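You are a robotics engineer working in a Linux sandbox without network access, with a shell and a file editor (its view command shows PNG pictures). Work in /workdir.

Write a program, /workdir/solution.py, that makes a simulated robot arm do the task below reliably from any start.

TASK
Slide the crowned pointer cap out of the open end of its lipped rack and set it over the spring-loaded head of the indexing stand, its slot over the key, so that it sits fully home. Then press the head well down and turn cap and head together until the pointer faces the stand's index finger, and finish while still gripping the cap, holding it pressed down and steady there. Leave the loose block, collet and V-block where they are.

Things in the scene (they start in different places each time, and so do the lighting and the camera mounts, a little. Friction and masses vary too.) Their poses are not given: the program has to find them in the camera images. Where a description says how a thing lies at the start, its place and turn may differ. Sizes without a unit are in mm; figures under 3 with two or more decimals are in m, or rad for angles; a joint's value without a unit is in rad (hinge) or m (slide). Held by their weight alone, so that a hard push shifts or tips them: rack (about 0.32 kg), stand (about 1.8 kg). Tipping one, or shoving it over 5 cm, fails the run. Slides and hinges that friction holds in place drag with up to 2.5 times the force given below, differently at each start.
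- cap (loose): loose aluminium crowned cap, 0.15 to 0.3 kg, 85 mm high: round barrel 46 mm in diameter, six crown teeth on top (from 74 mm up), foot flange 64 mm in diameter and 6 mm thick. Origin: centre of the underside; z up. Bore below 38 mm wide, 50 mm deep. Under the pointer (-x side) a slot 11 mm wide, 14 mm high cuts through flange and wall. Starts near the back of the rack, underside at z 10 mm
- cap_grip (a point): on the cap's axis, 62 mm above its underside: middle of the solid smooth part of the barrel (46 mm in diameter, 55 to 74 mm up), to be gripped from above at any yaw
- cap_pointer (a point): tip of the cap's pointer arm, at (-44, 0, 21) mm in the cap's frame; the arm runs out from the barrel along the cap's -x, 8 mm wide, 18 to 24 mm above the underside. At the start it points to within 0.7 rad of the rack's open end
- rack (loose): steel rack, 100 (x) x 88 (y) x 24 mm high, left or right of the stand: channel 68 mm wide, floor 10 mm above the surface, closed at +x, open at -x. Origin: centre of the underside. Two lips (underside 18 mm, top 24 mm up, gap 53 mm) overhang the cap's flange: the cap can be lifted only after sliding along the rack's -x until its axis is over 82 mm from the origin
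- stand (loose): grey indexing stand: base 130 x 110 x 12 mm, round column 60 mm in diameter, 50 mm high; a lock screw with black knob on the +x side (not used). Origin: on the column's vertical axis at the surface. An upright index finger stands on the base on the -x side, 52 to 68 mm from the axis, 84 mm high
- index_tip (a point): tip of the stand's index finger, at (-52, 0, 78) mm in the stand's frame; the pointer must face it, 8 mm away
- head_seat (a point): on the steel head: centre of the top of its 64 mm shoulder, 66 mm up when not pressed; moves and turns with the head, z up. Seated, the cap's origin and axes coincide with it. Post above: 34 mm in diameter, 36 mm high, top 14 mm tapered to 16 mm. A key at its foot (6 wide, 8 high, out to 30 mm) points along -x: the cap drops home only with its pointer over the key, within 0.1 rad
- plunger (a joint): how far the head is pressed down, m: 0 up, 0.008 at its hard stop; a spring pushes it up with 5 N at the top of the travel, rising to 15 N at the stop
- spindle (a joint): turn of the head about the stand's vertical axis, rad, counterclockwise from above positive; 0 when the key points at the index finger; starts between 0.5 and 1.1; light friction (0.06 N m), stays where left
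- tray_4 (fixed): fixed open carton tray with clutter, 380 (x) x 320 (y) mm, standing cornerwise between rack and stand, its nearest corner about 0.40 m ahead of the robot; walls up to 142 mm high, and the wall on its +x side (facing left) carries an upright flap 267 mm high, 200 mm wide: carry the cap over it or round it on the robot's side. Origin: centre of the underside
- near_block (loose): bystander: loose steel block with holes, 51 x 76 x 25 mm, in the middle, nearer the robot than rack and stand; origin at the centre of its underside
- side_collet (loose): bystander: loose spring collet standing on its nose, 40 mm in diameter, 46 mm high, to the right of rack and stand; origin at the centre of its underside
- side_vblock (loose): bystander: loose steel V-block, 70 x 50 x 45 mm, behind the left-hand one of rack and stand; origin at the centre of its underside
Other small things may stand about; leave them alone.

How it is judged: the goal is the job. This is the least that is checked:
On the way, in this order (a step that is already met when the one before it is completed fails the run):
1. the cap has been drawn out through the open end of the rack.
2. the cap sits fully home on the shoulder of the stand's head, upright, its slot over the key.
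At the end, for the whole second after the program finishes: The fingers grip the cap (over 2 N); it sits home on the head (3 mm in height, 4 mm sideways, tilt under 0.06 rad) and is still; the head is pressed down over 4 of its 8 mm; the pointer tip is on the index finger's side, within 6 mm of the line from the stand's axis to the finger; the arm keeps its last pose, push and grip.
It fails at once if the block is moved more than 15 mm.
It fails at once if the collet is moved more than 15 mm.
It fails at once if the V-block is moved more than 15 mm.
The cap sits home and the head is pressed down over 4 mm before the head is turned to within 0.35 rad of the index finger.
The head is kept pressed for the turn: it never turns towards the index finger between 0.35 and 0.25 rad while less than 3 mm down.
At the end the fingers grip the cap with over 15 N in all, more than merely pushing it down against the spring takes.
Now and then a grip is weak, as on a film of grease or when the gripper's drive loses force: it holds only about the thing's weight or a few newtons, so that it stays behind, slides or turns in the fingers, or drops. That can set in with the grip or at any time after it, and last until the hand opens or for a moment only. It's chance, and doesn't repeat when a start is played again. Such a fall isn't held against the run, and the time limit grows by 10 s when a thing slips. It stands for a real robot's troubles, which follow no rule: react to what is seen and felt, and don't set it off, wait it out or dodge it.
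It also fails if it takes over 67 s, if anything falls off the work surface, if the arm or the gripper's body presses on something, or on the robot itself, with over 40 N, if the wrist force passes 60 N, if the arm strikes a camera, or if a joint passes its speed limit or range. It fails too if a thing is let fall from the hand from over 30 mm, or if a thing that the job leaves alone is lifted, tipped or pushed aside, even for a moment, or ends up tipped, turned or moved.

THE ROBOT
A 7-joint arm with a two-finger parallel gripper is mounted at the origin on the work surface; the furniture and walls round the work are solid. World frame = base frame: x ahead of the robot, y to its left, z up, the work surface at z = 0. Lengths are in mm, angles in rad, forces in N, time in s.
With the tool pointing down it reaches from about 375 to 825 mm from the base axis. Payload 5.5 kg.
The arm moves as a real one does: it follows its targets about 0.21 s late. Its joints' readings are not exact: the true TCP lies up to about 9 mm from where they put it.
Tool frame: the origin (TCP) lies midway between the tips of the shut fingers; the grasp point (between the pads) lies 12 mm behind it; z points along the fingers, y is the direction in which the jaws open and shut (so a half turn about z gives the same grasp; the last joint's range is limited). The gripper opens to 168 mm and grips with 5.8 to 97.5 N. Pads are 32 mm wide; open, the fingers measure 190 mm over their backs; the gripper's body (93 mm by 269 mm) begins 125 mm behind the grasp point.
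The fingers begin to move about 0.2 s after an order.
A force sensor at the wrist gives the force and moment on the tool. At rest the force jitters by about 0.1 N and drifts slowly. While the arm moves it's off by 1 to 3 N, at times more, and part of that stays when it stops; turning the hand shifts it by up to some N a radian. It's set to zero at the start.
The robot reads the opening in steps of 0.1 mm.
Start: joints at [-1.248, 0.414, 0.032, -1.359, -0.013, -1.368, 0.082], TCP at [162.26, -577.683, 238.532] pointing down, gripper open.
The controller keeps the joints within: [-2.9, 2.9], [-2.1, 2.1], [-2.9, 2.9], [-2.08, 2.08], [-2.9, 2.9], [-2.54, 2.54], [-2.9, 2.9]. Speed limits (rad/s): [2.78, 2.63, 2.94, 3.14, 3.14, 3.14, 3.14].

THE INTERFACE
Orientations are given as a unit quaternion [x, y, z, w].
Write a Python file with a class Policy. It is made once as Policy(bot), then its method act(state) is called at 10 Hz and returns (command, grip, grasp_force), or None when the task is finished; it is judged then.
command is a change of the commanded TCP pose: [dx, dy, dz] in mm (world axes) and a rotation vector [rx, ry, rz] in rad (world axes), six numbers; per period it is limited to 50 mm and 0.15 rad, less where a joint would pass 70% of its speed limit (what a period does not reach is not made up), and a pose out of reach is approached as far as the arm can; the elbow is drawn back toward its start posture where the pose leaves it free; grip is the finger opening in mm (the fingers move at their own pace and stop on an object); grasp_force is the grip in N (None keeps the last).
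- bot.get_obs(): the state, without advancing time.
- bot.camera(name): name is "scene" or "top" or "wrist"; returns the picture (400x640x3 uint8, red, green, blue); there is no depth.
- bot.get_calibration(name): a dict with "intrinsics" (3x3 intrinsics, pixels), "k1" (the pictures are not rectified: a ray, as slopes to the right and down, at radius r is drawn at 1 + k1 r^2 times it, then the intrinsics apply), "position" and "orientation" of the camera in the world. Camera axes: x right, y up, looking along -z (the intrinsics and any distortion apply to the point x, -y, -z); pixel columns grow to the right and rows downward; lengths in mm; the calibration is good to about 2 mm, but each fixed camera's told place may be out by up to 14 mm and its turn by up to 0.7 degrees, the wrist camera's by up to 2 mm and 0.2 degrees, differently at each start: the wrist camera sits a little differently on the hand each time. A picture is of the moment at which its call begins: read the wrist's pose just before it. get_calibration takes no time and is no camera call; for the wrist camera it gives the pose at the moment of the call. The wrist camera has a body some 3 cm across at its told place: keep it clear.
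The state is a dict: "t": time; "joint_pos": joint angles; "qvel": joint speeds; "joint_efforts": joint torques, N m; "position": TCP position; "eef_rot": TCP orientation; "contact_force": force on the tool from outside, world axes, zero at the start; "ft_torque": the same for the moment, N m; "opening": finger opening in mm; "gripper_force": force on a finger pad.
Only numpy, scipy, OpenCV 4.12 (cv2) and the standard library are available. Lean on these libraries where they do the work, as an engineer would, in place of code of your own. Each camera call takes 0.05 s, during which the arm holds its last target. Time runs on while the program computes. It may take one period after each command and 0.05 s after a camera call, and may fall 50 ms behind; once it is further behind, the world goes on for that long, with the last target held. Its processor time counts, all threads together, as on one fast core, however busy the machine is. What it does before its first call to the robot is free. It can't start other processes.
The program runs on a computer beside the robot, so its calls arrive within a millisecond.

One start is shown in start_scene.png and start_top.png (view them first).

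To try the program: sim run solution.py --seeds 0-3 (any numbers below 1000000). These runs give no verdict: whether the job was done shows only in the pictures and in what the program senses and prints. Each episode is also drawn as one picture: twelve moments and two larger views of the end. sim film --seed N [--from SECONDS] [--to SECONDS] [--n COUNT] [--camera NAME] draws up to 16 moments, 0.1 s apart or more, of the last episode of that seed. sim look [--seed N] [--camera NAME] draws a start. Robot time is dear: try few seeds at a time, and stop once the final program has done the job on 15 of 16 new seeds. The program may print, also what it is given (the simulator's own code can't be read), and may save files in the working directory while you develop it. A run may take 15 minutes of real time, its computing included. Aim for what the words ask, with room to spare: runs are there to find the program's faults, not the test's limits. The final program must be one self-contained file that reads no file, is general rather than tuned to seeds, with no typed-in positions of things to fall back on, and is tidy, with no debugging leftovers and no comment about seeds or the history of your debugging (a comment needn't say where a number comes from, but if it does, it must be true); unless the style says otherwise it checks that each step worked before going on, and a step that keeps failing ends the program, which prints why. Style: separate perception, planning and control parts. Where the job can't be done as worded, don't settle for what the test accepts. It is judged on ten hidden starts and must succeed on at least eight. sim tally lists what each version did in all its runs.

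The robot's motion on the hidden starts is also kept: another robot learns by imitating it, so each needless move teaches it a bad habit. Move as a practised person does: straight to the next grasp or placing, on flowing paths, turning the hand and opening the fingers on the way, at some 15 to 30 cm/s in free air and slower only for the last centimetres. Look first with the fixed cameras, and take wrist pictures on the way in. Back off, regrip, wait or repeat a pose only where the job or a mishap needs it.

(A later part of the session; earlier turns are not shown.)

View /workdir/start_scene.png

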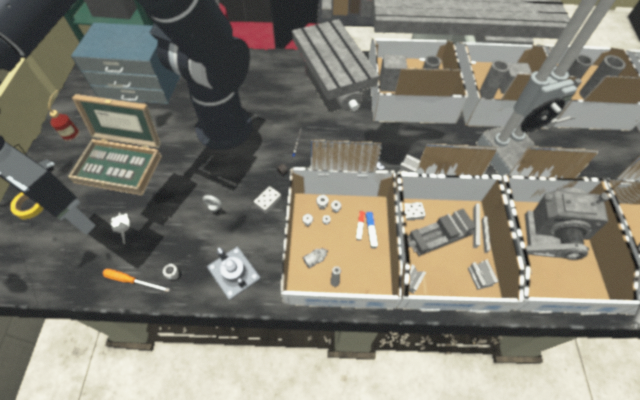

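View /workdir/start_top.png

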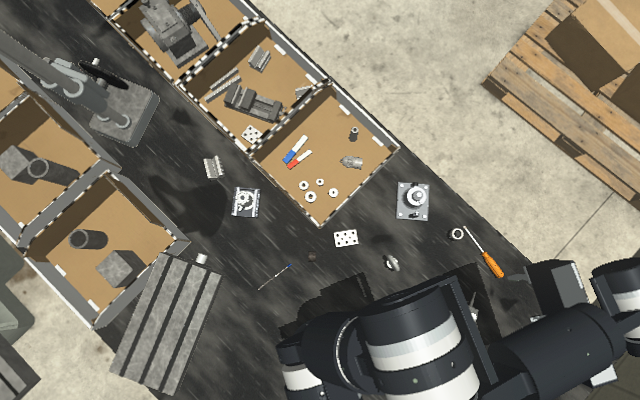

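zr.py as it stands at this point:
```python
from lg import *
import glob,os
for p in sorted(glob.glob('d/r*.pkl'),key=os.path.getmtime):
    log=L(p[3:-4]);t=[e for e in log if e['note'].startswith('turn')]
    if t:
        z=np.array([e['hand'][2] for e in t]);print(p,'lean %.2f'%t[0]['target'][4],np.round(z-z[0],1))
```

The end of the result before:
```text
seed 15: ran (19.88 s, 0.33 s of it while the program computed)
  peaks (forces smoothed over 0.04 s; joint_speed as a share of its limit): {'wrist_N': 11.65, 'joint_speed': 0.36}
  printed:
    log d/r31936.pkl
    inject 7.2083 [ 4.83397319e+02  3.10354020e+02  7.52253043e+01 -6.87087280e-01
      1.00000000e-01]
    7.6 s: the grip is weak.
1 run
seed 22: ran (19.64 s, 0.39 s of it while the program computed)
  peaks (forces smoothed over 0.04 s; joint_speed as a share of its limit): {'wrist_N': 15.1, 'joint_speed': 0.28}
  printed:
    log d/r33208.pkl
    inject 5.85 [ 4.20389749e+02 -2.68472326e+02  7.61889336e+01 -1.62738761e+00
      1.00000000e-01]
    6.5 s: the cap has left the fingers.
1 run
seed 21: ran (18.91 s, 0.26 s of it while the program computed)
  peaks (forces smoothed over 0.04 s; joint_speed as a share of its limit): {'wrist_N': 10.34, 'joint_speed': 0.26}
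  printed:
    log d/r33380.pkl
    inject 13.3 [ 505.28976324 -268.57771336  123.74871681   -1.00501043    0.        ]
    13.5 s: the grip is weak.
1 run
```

```bash
cd /workdir; python3 lg.py 31936 7 11.5 | cut -c1-190; echo; python3 lg.py 33208 5.7 12 | cut -c1-190;echo; python3 lg.py 33380 13 22 | cut -c1-190; python3 zr.py | tail -3; python3 sm.py 31936 33208 33380; sim tally | tail -4
```

View /workdir/a.png

```text
45 7.11 draw_out/ h 498.8 307.0 75.4 -0.69 |e -32.8 7.3 -0.8 |F -0.3 0.2 -1.5 |o45.2 g80 |R 547.0 299.3 2.3 -0.21 |H -0.7 2.3 -62.2 0.56 in -48.2 -0.3 10.8
46 7.26 draw_out/ h 483.4 310.4 75.2 -0.69 |e -22.2 5.2 -0.7 |F -0.5 -0.2 -2.1 |o45.2 g80 |R 547.1 299.5 2.3 -0.21 |H -0.7 2.3 -62.2 0.56 in -64.2 -0.6 10.7
47 7.41 draw_out h 469.8 313.5 75.4 -0.69 |e -8.5 2.5 -0.8 |F -1.4 0.2 -2.5 |o45.9 g6 |R 547.2 299.8 2.3 -0.21 |H -0.7 2.2 -62.2 0.56 in -78.1 -0.6 10.9
48 7.56 recover/s h 463.5 315.4 75.5 -0.69 |e -1.4 0.4 -1.5 |F -1.9 0.4 -1.6 |o45.9 g6 |R 547.5 299.9 2.2 -0.21 |H -0.7 2.2 -62.2 0.56
49 7.71 recover/s h 462.3 315.5 75.5 -0.69 |e 1.2 -0.1 -4.9 |F -1.2 0.2 -1.9 |o45.9 g6 |R 547.9 299.8 2.2 -0.21 |H -0.7 2.2 -62.2 0.56
50 7.86 recover/s h 462.4 314.8 75.5 -0.69 |e 1.1 0.6 -7.2 |F -0.6 -0.5 -1.1 |o45.9 g6 |R 547.9 299.8 2.2 -0.21 |H -0.7 2.2 -62.2 0.56
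51 8.01 recover/s h 462.5 314.0 72.1 -0.69 |e 1.1 1.4 -4.0 |F -1.6 0.2 -2.2 |o45.9 g6 |R 547.9 299.8 2.2 -0.21 |H -0.7 2.2 -62.2 0.56
52 8.16 recover/w h 462.8 314.3 69.1 -0.69 |e 0.7 1.1 -1.0 |F -1.2 0.3 -1.3 |o45.9 g6 |R 547.9 299.8 2.2 -0.21 |H -0.7 2.2 -62.2 0.56
53 8.31 recover/w h 463.2 314.8 68.5 -0.69 |e 0.3 0.6 -0.5 |F -1.3 0.3 -2.1 |o45.9 g6 |R 547.9 299.8 2.2 -0.21 |H -0.7 2.2 -62.2 0.56
54 8.46 recover/w h 463.5 315.1 68.7 -0.69 |e 0.0 0.3 -0.7 |F -1.2 0.0 -1.7 |o45.2 g80 |R 547.9 299.8 2.2 -0.21
55 8.61 recover/w h 463.7 315.2 68.8 -0.69 |e -0.1 0.2 -0.7 |F -1.2 0.3 0.3 |o58.6 g0 |R 547.9 299.8 2.2 -0.21 |C 463.9 317.8 2.4 -0.14
56 8.76 pick/foll h 463.6 315.1 68.7 -0.69 |e 0.1 0.5 -1.2 |F -1.2 0.1 0.2 |o85.0 g0 |R 547.9 299.8 2.1 -0.21 |C 464.0 316.0 2.4 -0.14
57 8.98 pick/foll h 463.3 315.7 68.5 -0.68 |e 0.7 -0.1 -4.5 |F -1.1 -0.0 -0.2 |o88.0 g0 |R 547.9 299.8 2.1 -0.21 |C 464.1 315.4 2.4 -0.14
58 9.13 pick/foll h 463.3 318.4 67.8 -0.68 |e 0.9 -3.2 -4.4 |F -2.2 1.6 -0.1 |o88.0 g0 |R 547.9 299.8 2.1 -0.21 |C 464.2 315.0 2.4 -0.13
59 9.28 pick/wait h 466.3 316.4 65.7 -0.69 |e -2.1 -1.1 -2.3 |F -0.5 -0.0 0.5 |o88.0 g0 |R 548.0 299.6 2.1 -0.21 |C 464.3 314.6 2.4 -0.13
60 9.43 pick/wait h 466.5 314.1 64.2 -0.69 |e -2.4 1.2 -0.8 |F -0.6 0.1 -0.2 |o88.0 g0 |R 548.0 299.3 2.1 -0.21 |C 464.5 314.2 2.4 -0.13
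61 9.58 pick h 464.7 315.0 63.9 -0.69 |e -0.6 0.3 -0.6 |F -1.6 -0.4 -0.1 |o74.5 g0 |R 548.0 299.2 2.1 -0.21 |C 464.5 314.0 2.4 -0.12
62 9.73 seat/foll h 463.8 316.1 63.9 -0.69 |e 0.4 -0.8 -0.0 |F -1.2 -0.2 3.4 |o45.2 g80 |R 548.0 299.1 2.1 -0.21 |C 464.6 313.8 2.4 -0.12 |H 2.1 -1.2 -61.5 0.57
63 9.88 seat/foll h 464.1 315.8 63.9 -0.69 |e 0.0 -0.5 6.0 |F -1.5 0.8 0.0 |o45.2 g80 |R 548.1 299.1 2.1 -0.21 |H 2.3 2.3 -61.5 0.56
64 10.03 seat/foll h 463.7 314.4 64.4 -0.69 |e 0.4 0.9 22.2 |F -0.6 0.0 -1.9 |o45.2 g80 |R 548.3 299.0 2.1 -0.21 |H 2.3 2.3 -61.5 0.56
65 10.18 seat/foll h 462.3 313.7 68.2 -0.69 |e 1.4 0.5 48.4 |F -1.8 -0.9 -3.8 |o45.2 g80 |R 548.4 298.9 2.1 -0.21 |H 2.3 2.3 -61.5 0.55
66 10.33 seat/foll h 462.6 313.9 84.6 -0.69 |e -2.5 -8.4 58.6 |F -1.8 0.1 -4.2 |o45.2 g80 |R 548.6 298.9 2.2 -0.21 |H 2.3 2.3 -61.5 0.56
67 10.48 seat/foll h 463.2 313.6 111.5 -0.68 |e -11.9 -30.4 50.2 |F -0.7 0.6 -1.6 |o45.2 g80 |R 549.0 298.9 2.5 -0.21 |H 2.2 2.3 -61.5 0.56
68 10.63 seat/foll h 459.3 307.9 137.5 -0.66 |e -20.9 -56.8 36.7 |F -1.8 3.8 -3.4 |o45.2 g80 |R 549.0 298.6 2.7 -0.21 |H 2.2 2.3 -61.5 0.56
69 10.78 seat/foll h 454.0 290.2 159.3 -0.61 |e -29.4 -73.2 26.0 |F 0.1 2.7 -1.5 |o45.2 g80 |R 549.0 297.6 2.8 -0.21 |H 2.2 2.3 -61.5 0.57
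70 10.93 seat/foll h 442.2 260.1 173.8 -0.56 |e -30.5 -75.0 21.9 |F -0.6 0.5 -3.0 |o45.2 g80 |R 548.3 296.5 3.0 -0.21 |H 2.2 2.3 -61.5 0.57
71 11.08 seat/foll h 429.4 226.8 186.0 -0.49 |e -31.5 -76.0 20.8 |F -2.3 2.2 -2.0 |o45.2 g80 |R 547.9 296.0 3.2 -0.21 |H 2.2 2.3 -61.5 0.57
72 11.23 seat/foll h 416.6 193.9 197.0 -0.43 |e -32.1 -77.3 20.7 |F -0.7 2.9 -0.3 |o45.2 g80 |R 547.6 296.2 3.4 -0.21 |H 2.2 2.3 -61.5 0.57
73 11.38 seat/foll h 403.4 159.9 208.0 -0.36 |e -29.6 -77.1 18.5 |F 0.0 -0.6 -3.3 |o45.2 g80 |R 547.3 296.0 3.5 -0.21 |H 2.1 2.3 -61.5 0.57

36 5.75 seat/foll h 423.2 -268.3 71.0 -1.62 |e -0.1 0.2 22.6 |F -0.1 0.4 -2.7 |o45.2 g80 |R 509.8 -259.3 -1.3 0.09 |H -0.7 -0.1 -61.5 1.68
37 5.90 seat/foll h 420.4 -268.5 76.2 -1.63 |e 2.4 1.6 47.3 |F -0.4 0.7 -4.2 |o45.2 g80 |R 509.8 -259.4 -1.3 0.09 |H -0.7 -0.1 -61.5 1.68
38 6.05 seat/foll h 421.1 -269.3 92.8 -1.63 |e -0.7 12.2 57.9 |F -0.6 0.7 -3.6 |o45.2 g80 |R 509.8 -259.5 -1.3 0.09 |H -0.7 -0.1 -61.5 1.68
39 6.20 seat/foll h 422.2 -267.9 119.0 -1.62 |e -7.8 35.7 51.5 |F 0.5 -0.7 -0.8 |o56.4 g0 |R 509.7 -259.6 -1.2 0.09 |H -0.4 -0.0 -66.6 1.69 SL
40 6.35 seat/foll h 420.1 -259.5 145.5 -1.60 |e -14.3 63.2 39.4 |F -1.3 -2.3 -0.2 |o59.8 g0 |R 509.8 -260.1 -1.1 0.09 |H -0.4 -0.0 -66.6 1.69 SL UNSEEN
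41 6.50 recover/w h 417.2 -239.1 168.5 -1.55 |e -11.4 42.7 16.4 |F -0.2 -0.3 1.1 |o60.0 g0 |R 510.5 -260.3 -0.9 0.09 |H -0.4 -0.0 -66.6 1.69 SL UNSEEN
42 6.65 recover/w h 411.6 -209.9 183.5 -1.49 |e -5.7 13.5 1.4 |F -0.6 1.5 2.2 |o46.4 g0 |R 511.1 -260.4 -0.8 0.09 |H -0.4 -0.0 -66.6 1.69 SL UNSEEN
43 6.80 recover/w h 408.7 -200.5 186.8 -1.46 |e -2.9 4.1 -2.0 |F -1.0 -0.1 1.1 |o49.8 g0 |R 511.3 -260.4 -0.6 0.09
44 6.95 recover/w h 407.0 -197.9 185.8 -1.45 |e -1.2 1.5 -0.9 |F 0.2 0.1 0.2 |o80.9 g0 |R 511.4 -260.4 -0.5 0.09
45 7.10 recover/f h 407.2 -196.3 185.7 -1.45 |e -1.4 -0.1 0.3 |F -0.1 0.2 0.2 |o87.7 g0 |R 511.5 -260.4 -0.3 0.09
46 7.25 recover/f h 406.0 -196.6 185.7 -1.45 |e -0.2 0.2 12.0 |F -0.2 -0.1 -0.0 |o88.0 g0 |R 511.5 -260.4 -0.3 0.09
47 7.40 recover/f h 402.9 -196.3 186.0 -1.45 |e 2.9 -0.1 32.4 |F -0.4 0.3 -0.8 |o88.0 g0 |R 511.5 -260.4 -0.2 0.09
48 7.55 recover/f h 402.9 -196.7 195.0 -1.45 |e 2.9 0.3 35.9 |F -1.7 0.8 -0.9 |o88.0 g0 |R 511.5 -260.3 0.0 0.09
49 7.70 recover/f h 405.9 -197.2 214.4 -1.45 |e -0.1 0.8 17.6 |F 0.7 0.7 1.4 |o88.0 g0 |R 511.5 -260.5 0.1 0.09
50 7.85 recover/f h 406.9 -197.2 228.0 -1.45 |e -1.1 0.8 4.0 |F -0.1 -0.0 1.4 |o88.0 g0 |R 511.5 -260.6 0.1 0.09
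51 8.00 pick/foll h 405.9 -196.8 231.3 -1.45 |e -0.0 -0.0 0.2 |F -0.4 0.2 0.4 |o88.0 g0 |R 511.5 -260.7 0.2 0.09
52 8.29 pick/foll h 405.8 -196.6 232.4 -1.45 |e 1.0 -5.4 -6.6 |F -0.1 0.1 0.1 |o88.0 g0 |R 511.5 -260.8 0.2 0.09 |C 418.9 -276.8 -1.2 0.24
53 8.44 pick/foll h 405.3 -197.3 232.4 -1.45 |e 3.8 -19.1 -22.1 |F -0.2 0.4 0.2 |o88.0 g0 |R 511.5 -260.8 0.3 0.09 |C 418.9 -276.9 -1.2 0.24
54 8.59 pick/foll h 408.4 -201.2 227.9 -1.44 |e 4.9 -40.8 -45.8 |F -0.5 1.6 1.7 |o88.0 g0 |R 511.5 -260.8 0.3 0.09 |C 418.8 -276.8 -1.2 0.24
55 8.74 pick/foll h 413.0 -215.3 213.5 -1.44 |e 3.5 -48.1 -58.9 |F -1.5 1.5 2.1 |o88.0 g0 |R 511.3 -260.8 0.3 0.09 |C 418.5 -276.4 -1.2 0.24
56 8.89 pick/foll h 415.2 -237.4 188.3 -1.44 |e 2.7 -36.7 -57.2 |F 0.7 -1.5 1.8 |o88.0 g0 |R 510.9 -260.8 0.5 0.09 |C 417.9 -276.3 -1.2 0.24
57 9.04 pick/foll h 417.3 -258.2 161.1 -1.44 |e 0.5 -17.8 -50.1 |F -0.9 0.0 -0.7 |o88.0 g0 |R 510.6 -260.6 0.5 0.09 |C 417.5 -275.9 -1.2 0.25
58 9.19 pick/foll h 418.2 -270.9 136.6 -1.44 |e -0.8 -5.0 -44.8 |F 0.2 1.5 1.0 |o88.0 g0 |R 510.2 -260.6 0.6 0.09 |C 417.2 -275.7 -1.1 0.25
59 9.34 pick/foll h 418.5 -275.5 115.6 -1.44 |e -1.3 -0.2 -40.0 |F -0.0 -1.0 0.4 |o88.0 g0 |R 510.0 -260.5 0.6 0.09 |C 417.0 -275.5 -1.1 0.25
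60 9.49 pick/foll h 418.5 -276.2 96.6 -1.44 |e -1.4 0.8 -32.4 |F 1.8 0.7 0.8 |o88.0 g0 |R 510.0 -260.2 0.6 0.09 |C 417.0 -275.2 -1.1 0.25
61 9.64 pick/foll h 417.9 -275.9 79.9 -1.44 |e -0.9 0.8 -19.8 |F 0.7 -0.3 -0.5 |o88.0 g0 |R 510.0 -259.8 0.5 0.09 |C 417.0 -275.0 -1.2 0.26
62 9.79 pick/foll h 417.1 -275.5 68.0 -1.44 |e -0.1 0.6 -8.2 |F -0.4 -0.6 -0.2 |o88.0 g0 |R 510.0 -259.6 0.4 0.09 |C 416.9 -274.8 -1.2 0.26
63 9.94 pick/wait h 416.8 -275.8 62.6 -1.44 |e 0.1 0.8 -2.8 |F -0.1 -0.1 -0.2 |o88.0 g0 |R 510.1 -259.5 0.3 0.09 |C 417.0 -274.8 -1.2 0.26
64 10.09 pick/wait h 416.8 -276.3 61.3 -1.44 |e 0.1 1.3 -1.5 |F 0.4 0.2 0.2 |o88.0 g0 |R 510.1 -259.4 0.2 0.09 |C 416.9 -274.7 -1.3 0.26
65 10.24 pick h 416.6 -276.7 61.0 -1.44 |e 0.4 1.7 -1.2 |F -0.3 0.2 0.0 |o74.5 g0 |R 510.0 -259.4 0.2 0.09 |C 417.0 -274.8 -1.3 0.26
66 10.39 seat/foll h 416.6 -276.2 60.6 -1.44 |e 0.4 1.3 -0.3 |F -2.3 -1.7 5.7 |o45.2 g80 |R 510.0 -259.4 0.2 0.09 |C 417.0 -274.7 -1.3 0.26 |H -1.5 0.6 -61.8 1.70
67 10.54 seat/foll h 416.6 -276.0 60.6 -1.44 |e 0.3 1.1 5.7 |F -0.4 -1.5 4.8 |o45.2 g80 |R 510.0 -259.3 0.1 0.09 |H -1.3 0.0 -61.8 1.69
68 10.69 seat/foll h 416.7 -275.6 60.6 -1.44 |e 0.2 0.6 22.4 |F -0.3 -0.8 1.7 |o45.2 g80 |R 510.0 -259.4 0.2 0.09 |H -1.4 0.0 -61.8 1.69
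69 10.84 seat/foll h 413.6 -273.6 63.6 -1.44 |e 3.2 -0.1 49.5 |F -1.7 0.5 -4.5 |o45.2 g80 |R 510.0 -259.3 0.1 0.09 |H -1.4 0.0 -61.8 1.69
70 10.99 seat/foll h 415.4 -273.9 80.9 -1.44 |e -0.6 9.8 59.7 |F -0.1 0.1 -5.1 |o45.2 g80 |R 510.0 -259.3 0.1 0.09 |H -1.4 0.0 -61.8 1.68
71 11.14 seat/foll h 417.0 -271.9 107.5 -1.44 |e -7.4 32.7 53.8 |F 2.0 0.2 -3.5 |o45.2 g80 |R 510.1 -259.5 0.1 0.09 |H -1.4 0.0 -61.8 1.68
72 11.29 seat/foll h 415.3 -263.6 134.3 -1.42 |e -13.0 60.0 42.7 |F 0.6 -1.9 -3.1 |o45.2 g80 |R 510.1 -259.9 0.1 0.09 |H -1.4 0.0 -61.8 1.68
73 11.44 seat/foll h 412.7 -244.7 158.4 -1.38 |e -18.1 79.3 33.1 |F 2.2 -3.7 -3.9 |o45.2 g80 |R 510.3 -260.3 0.2 0.09 |H -1.4 0.0 -61.8 1.68
74 11.59 seat/foll h 406.2 -211.1 175.6 -1.31 |e -18.9 81.2 29.5 |F 0.8 -0.7 -4.7 |o45.2 g80 |R 510.7 -260.4 0.3 0.09 |H -1.4 0.0 -61.8 1.68
75 11.74 seat/foll h 399.2 -173.8 190.8 -1.24 |e -19.2 82.1 27.7 |F 1.3 -0.6 -2.8 |o45.2 g80 |R 511.3 -260.5 0.3 0.09 |H -1.4 0.0 -61.8 1.68
76 11.89 seat/foll h 392.0 -137.1 204.8 -1.17 |e -17.3 84.2 23.1 |F 1.6 -2.9 -0.6 |o45.2 g80 |R 511.9 -260.5 0.3 0.09 |H -1.4 0.0 -61.8 1.68

85 13.05 turn_to_i h 506.6 -268.0 123.3 -0.88 |e -0.2 0.4 1.3 |F 0.3 0.1 9.2 |o45.2 g80 |S 506.2 -267.0 0.0 -0.38 k0.62 |H -0.6 0.2 -61.7 1.11
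86 13.20 turn_to_i h 506.5 -268.0 123.3 -0.92 |e -0.3 0.5 1.4 |F 1.1 0.6 9.9 |o45.2 g80 |S 506.2 -266.9 0.0 -0.38 k0.62 |H -0.6 0.2 -61.7 1.11
87 13.35 turn_to_i h 505.3 -268.6 123.7 -1.01 |e 0.9 1.1 0.9 |F 2.2 1.1 8.9 |o45.2 g80 |S 506.2 -266.9 -0.0 -0.38 k0.62 |H -0.6 0.2 -61.7 1.11
88 13.50 recover h 505.4 -268.6 123.8 -1.11 |e 0.0 0.0 4.7 |F 2.4 2.0 7.4 |o45.9 g6 |S 506.2 -266.8 -0.0 -0.38 k0.62 |H -0.6 0.2 -61.7 1.11
89 13.65 recover/w h 505.6 -269.0 123.8 -1.18 |e -0.2 0.5 4.8 |F 2.7 3.7 8.9 |o45.9 g6 |S 506.2 -266.8 -0.1 -0.38 k0.62 |H -0.6 0.2 -61.7 1.11
90 13.80 recover/w h 506.2 -269.0 124.5 -1.14 |e -0.8 0.4 4.1 |F 0.2 1.9 6.5 |o45.9 g6 |S 506.2 -266.7 -0.1 -0.38 k0.62 |H -0.6 0.2 -61.7 1.11
91 13.95 recover/w h 507.0 -269.4 126.1 -1.12 |e -1.6 0.8 2.5 |F -0.9 3.1 5.2 |o45.9 g6 |S 506.3 -266.7 -0.1 -0.38 k0.62
92 14.10 recover/w h 507.0 -269.4 126.5 -1.12 |e -1.6 0.8 2.1 |F -0.1 2.7 5.0 |o45.9 g6 |S 506.3 -266.7 -0.1 -0.38 k0.62 |C 507.4 -269.6 68.1 -0.00
93 14.25 pick/foll h 506.7 -269.1 127.3 -1.11 |e -0.5 0.2 1.3 |F 1.8 2.3 4.2 |o45.9 g6 |S 506.3 -266.7 -0.2 -0.38 k0.62 |C 507.4 -269.4 68.1 0.00
94 14.46 pick/foll h 506.0 -268.9 129.2 -1.11 |e 1.1 -0.3 -0.4 |F 2.7 1.9 1.7 |o45.2 g80 |S 506.2 -266.7 -0.2 -0.38 k0.62 |C 506.9 -269.0 68.1 0.01
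95 14.61 pick/foll h 505.3 -268.7 129.2 -1.14 |e 1.6 -0.1 -0.4 |F 0.4 0.8 -0.6 |o58.6 g0 |S 506.2 -266.7 -0.2 -0.38 k0.62 |C 506.7 -268.5 68.1 0.01
96 14.76 pick/foll h 504.3 -269.3 129.9 -1.21 |e 2.3 0.9 -0.8 |F -0.5 -1.1 -0.6 |o85.0 g0 |S 506.2 -266.6 -0.2 -0.38 k0.62 |C 506.5 -268.2 68.1 0.01
97 14.91 pick/foll h 504.2 -270.0 130.6 -1.32 |e 2.4 1.9 -1.5 |F -0.9 0.1 0.9 |o87.8 g0 |S 506.3 -266.6 -0.2 -0.38 k0.62 |C 506.5 -267.9 68.1 0.02
98 15.06 pick/wait h 504.0 -269.8 130.4 -1.43 |e 2.6 1.6 -1.3 |F -0.0 -1.0 0.0 |o88.0 g0 |S 506.4 -266.6 -0.2 -0.38 k0.62 |C 506.5 -267.8 68.1 0.01
99 15.21 pick/wait h 504.4 -269.0 130.2 -1.48 |e 2.2 0.9 -1.1 |F -0.3 0.2 -0.0 |o88.0 g0 |S 506.4 -266.6 -0.2 -0.38 k0.62 |C 506.5 -267.7 68.1 0.01
100 15.36 pick h 505.4 -269.2 130.4 -1.50 |e 1.2 1.0 -1.3 |F 0.4 -0.1 -0.3 |o74.5 g0 |S 506.4 -266.6 -0.2 -0.38 k0.62 |C 506.6 -267.7 68.1 0.01
101 15.51 press h 505.9 -268.4 130.2 -1.50 |e -0.1 1.1 -2.9 |F -1.1 -1.0 -0.0 |o45.2 g80 |S 506.4 -266.6 -0.2 -0.38 k0.62 |C 506.6 -267.7 68.1 0.01 |H -0.7 0.7 -62.1 1.51
102 15.66 press h 507.6 -266.7 129.6 -1.50 |e -1.3 -1.0 -3.8 |F -0.2 -4.0 2.0 |o45.2 g80 |S 506.5 -266.7 -0.2 -0.38 k0.62 |H -1.0 0.2 -62.1 1.51
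103 15.81 press h 507.7 -266.8 128.4 -1.50 |e -1.4 -0.9 -3.4 |F 1.9 -3.1 3.9 |o45.2 g80 |S 506.5 -266.7 -0.2 -0.38 k0.62 |H -1.0 0.2 -62.1 1.51
104 15.96 press h 507.3 -267.0 126.2 -1.50 |e -1.0 -0.7 -1.4 |F 2.8 -2.1 5.8 |o45.2 g80 |S 506.5 -266.7 -0.2 -0.38 k0.62 |H -1.0 0.2 -62.1 1.51
105 16.11 press h 507.2 -267.2 125.2 -1.50 |e -0.9 -0.6 -0.5 |F 3.0 -2.0 7.2 |o45.2 g80 |S 506.5 -266.7 -0.3 -0.38 k0.62 |H -1.0 0.2 -62.1 1.51
106 16.26 turn_to_i h 507.2 -267.2 124.9 -1.50 |e -0.9 -0.6 -0.5 |F 2.6 -1.8 7.4 |o45.2 g80 |S 506.5 -266.7 -0.3 -0.38 k0.62 |H -1.0 0.2 -62.1 1.51
107 16.41 turn_to_i h 507.3 -267.2 124.8 -1.50 |e -0.9 -0.6 -0.6 |F 2.5 -1.9 7.8 |o45.2 g80 |S 506.5 -266.7 -0.3 -0.38 k0.62 |H -1.0 0.2 -62.1 1.51
108 16.56 turn_to_i h 507.2 -267.1 124.6 -1.51 |e -1.0 -0.6 -0.5 |F 1.7 -2.4 8.0 |o45.2 g80 |S 506.5 -266.7 -0.3 -0.38 k0.62 |H -1.0 0.2 -62.1 1.51
109 16.71 turn_to_i h 507.2 -267.2 124.6 -1.55 |e -1.1 -0.5 -0.6 |F 2.1 -2.6 7.9 |o45.2 g80 |S 506.5 -266.7 -0.4 -0.38 k0.62 |H -1.0 0.2 -62.1 1.51
110 16.86 turn_to_i h 506.0 -267.9 125.1 -1.63 |e 0.1 0.3 -1.5 |F 2.5 -4.3 8.0 |o45.2 g80 |S 506.6 -266.7 -0.4 -0.38 k0.62 |H -1.0 0.2 -62.1 1.51
111 17.01 turn_to_i h 505.4 -268.1 125.1 -1.74 |e 0.7 0.4 -1.7 |F 2.6 -2.4 8.0 |o45.2 g80 |S 506.6 -266.7 -0.4 -0.38 k0.62 |H -1.0 0.2 -62.1 1.52
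112 17.16 turn_to_i h 505.4 -267.9 124.5 -1.82 |e 0.8 0.3 -1.1 |F 3.8 -2.1 8.8 |o45.2 g80 |S 506.7 -266.7 -0.4 -0.38 k0.62 |H -1.0 0.2 -62.1 1.52
113 17.31 turn_to_i h 505.3 -267.8 124.2 -1.87 |e 0.8 0.2 -0.8 |F 2.9 -2.1 7.9 |o45.2 g80 |S 506.7 -266.7 -0.4 -0.38 k0.62 |H -1.0 0.2 -62.1 1.52
114 17.46 turn_to_i h 505.3 -267.8 124.2 -1.89 |e 0.8 0.2 -0.8 |F 2.4 -1.8 8.0 |o45.2 g80 |S 506.8 -266.7 -0.4 -0.38 k0.62 |H -1.0 0.2 -62.1 1.52
115 17.61  h 505.6 -267.6 124.0 -1.90 |e 0.5 -0.1 -0.6 |F -1.8 -3.8 8.6 |o45.2 g80 |S 506.8 -266.7 -0.4 -0.38 k0.62 |H -1.0 0.2 -62.1 1.52
d/r31936.pkl lean 0.00 [ 0.  -0.8 -1.3 -1.3 -0.6  0.4  0.1 -0.4 -0.6 -0.7 -0.9 -1.  -1.1 -1.1 -1.2 -1.9 -1.9 -1.4 -1. ]
d/r33208.pkl lean 0.10 [ 0.  -0.2 -0.3 -0.6 -0.7 -0.6 -0.7 -0.7 -0.7 -0.7 -0.8 -0.8 -0.9 -1.  -1.  -1.1 -1.1]
d/r33380.pkl lean 0.00 [ 0.  -0.9 -1.4 -1.4 -0.9  0.3  0.1 -0.1 -0.1  0.5  0.4 -0.2 -0.4 -0.4]
31936 rackmove 2.0 exit -86.5 dz[-0.1 1.3] Fd 2 capviews 24 H0 -0.5 1.8 -62.2 0.55 Hend 2.1 2.4 -61.5 0.54 rest 0.0 key 1.06 ks 5.9 push[10.1 12.5] end 10.9 clr 27 q4 -2.07 q7 1.6 ming 6 slid 0.2 cpu 92
33208 rackmove 1.3 exit -97.4 dz[-0.3 0.0] Fd 9 capviews 25 H0 -0.8 0.6 -61.5 1.70 Hend -1.6 0.0 -61.8 1.67 rest 0.0 key 0.69 ks 1.5 push[10.4 12.2] end 11.3 clr 27 q4 -2.03 q7 2.0 ming 0 slid 5.1 cpu 202
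33380 rackmove 1.5 exit -87.3 dz[-0.0 1.3] Fd 1 capviews 27 H0 -0.9 0.6 -61.7 1.13 Hend -1.0 0.2 -62.1 1.52 rest 0.0 key 0.62 ks 6.7 push[10.1 12.6] end 11.3 clr 28 q4 -2.03 q7 1.5 ming 6 slid 0.5 cpu 85
version 17, devi.py: 1 runs, on seeds 15; peak wrist force 12 N, highest fall 1 mm, largest shift of a thing to be left alone 0 mm
version 18, devi.py: 1 runs, on seeds 22; peak wrist force 15 N, highest fall 30 mm, largest shift of a thing to be left alone 0 mm
version 19, devi.py: 1 runs, on seeds 21; peak wrist force 10 N, highest fall 0 mm, largest shift of a thing to be left alone 0 mm
The program as it stands hasn't run.
```

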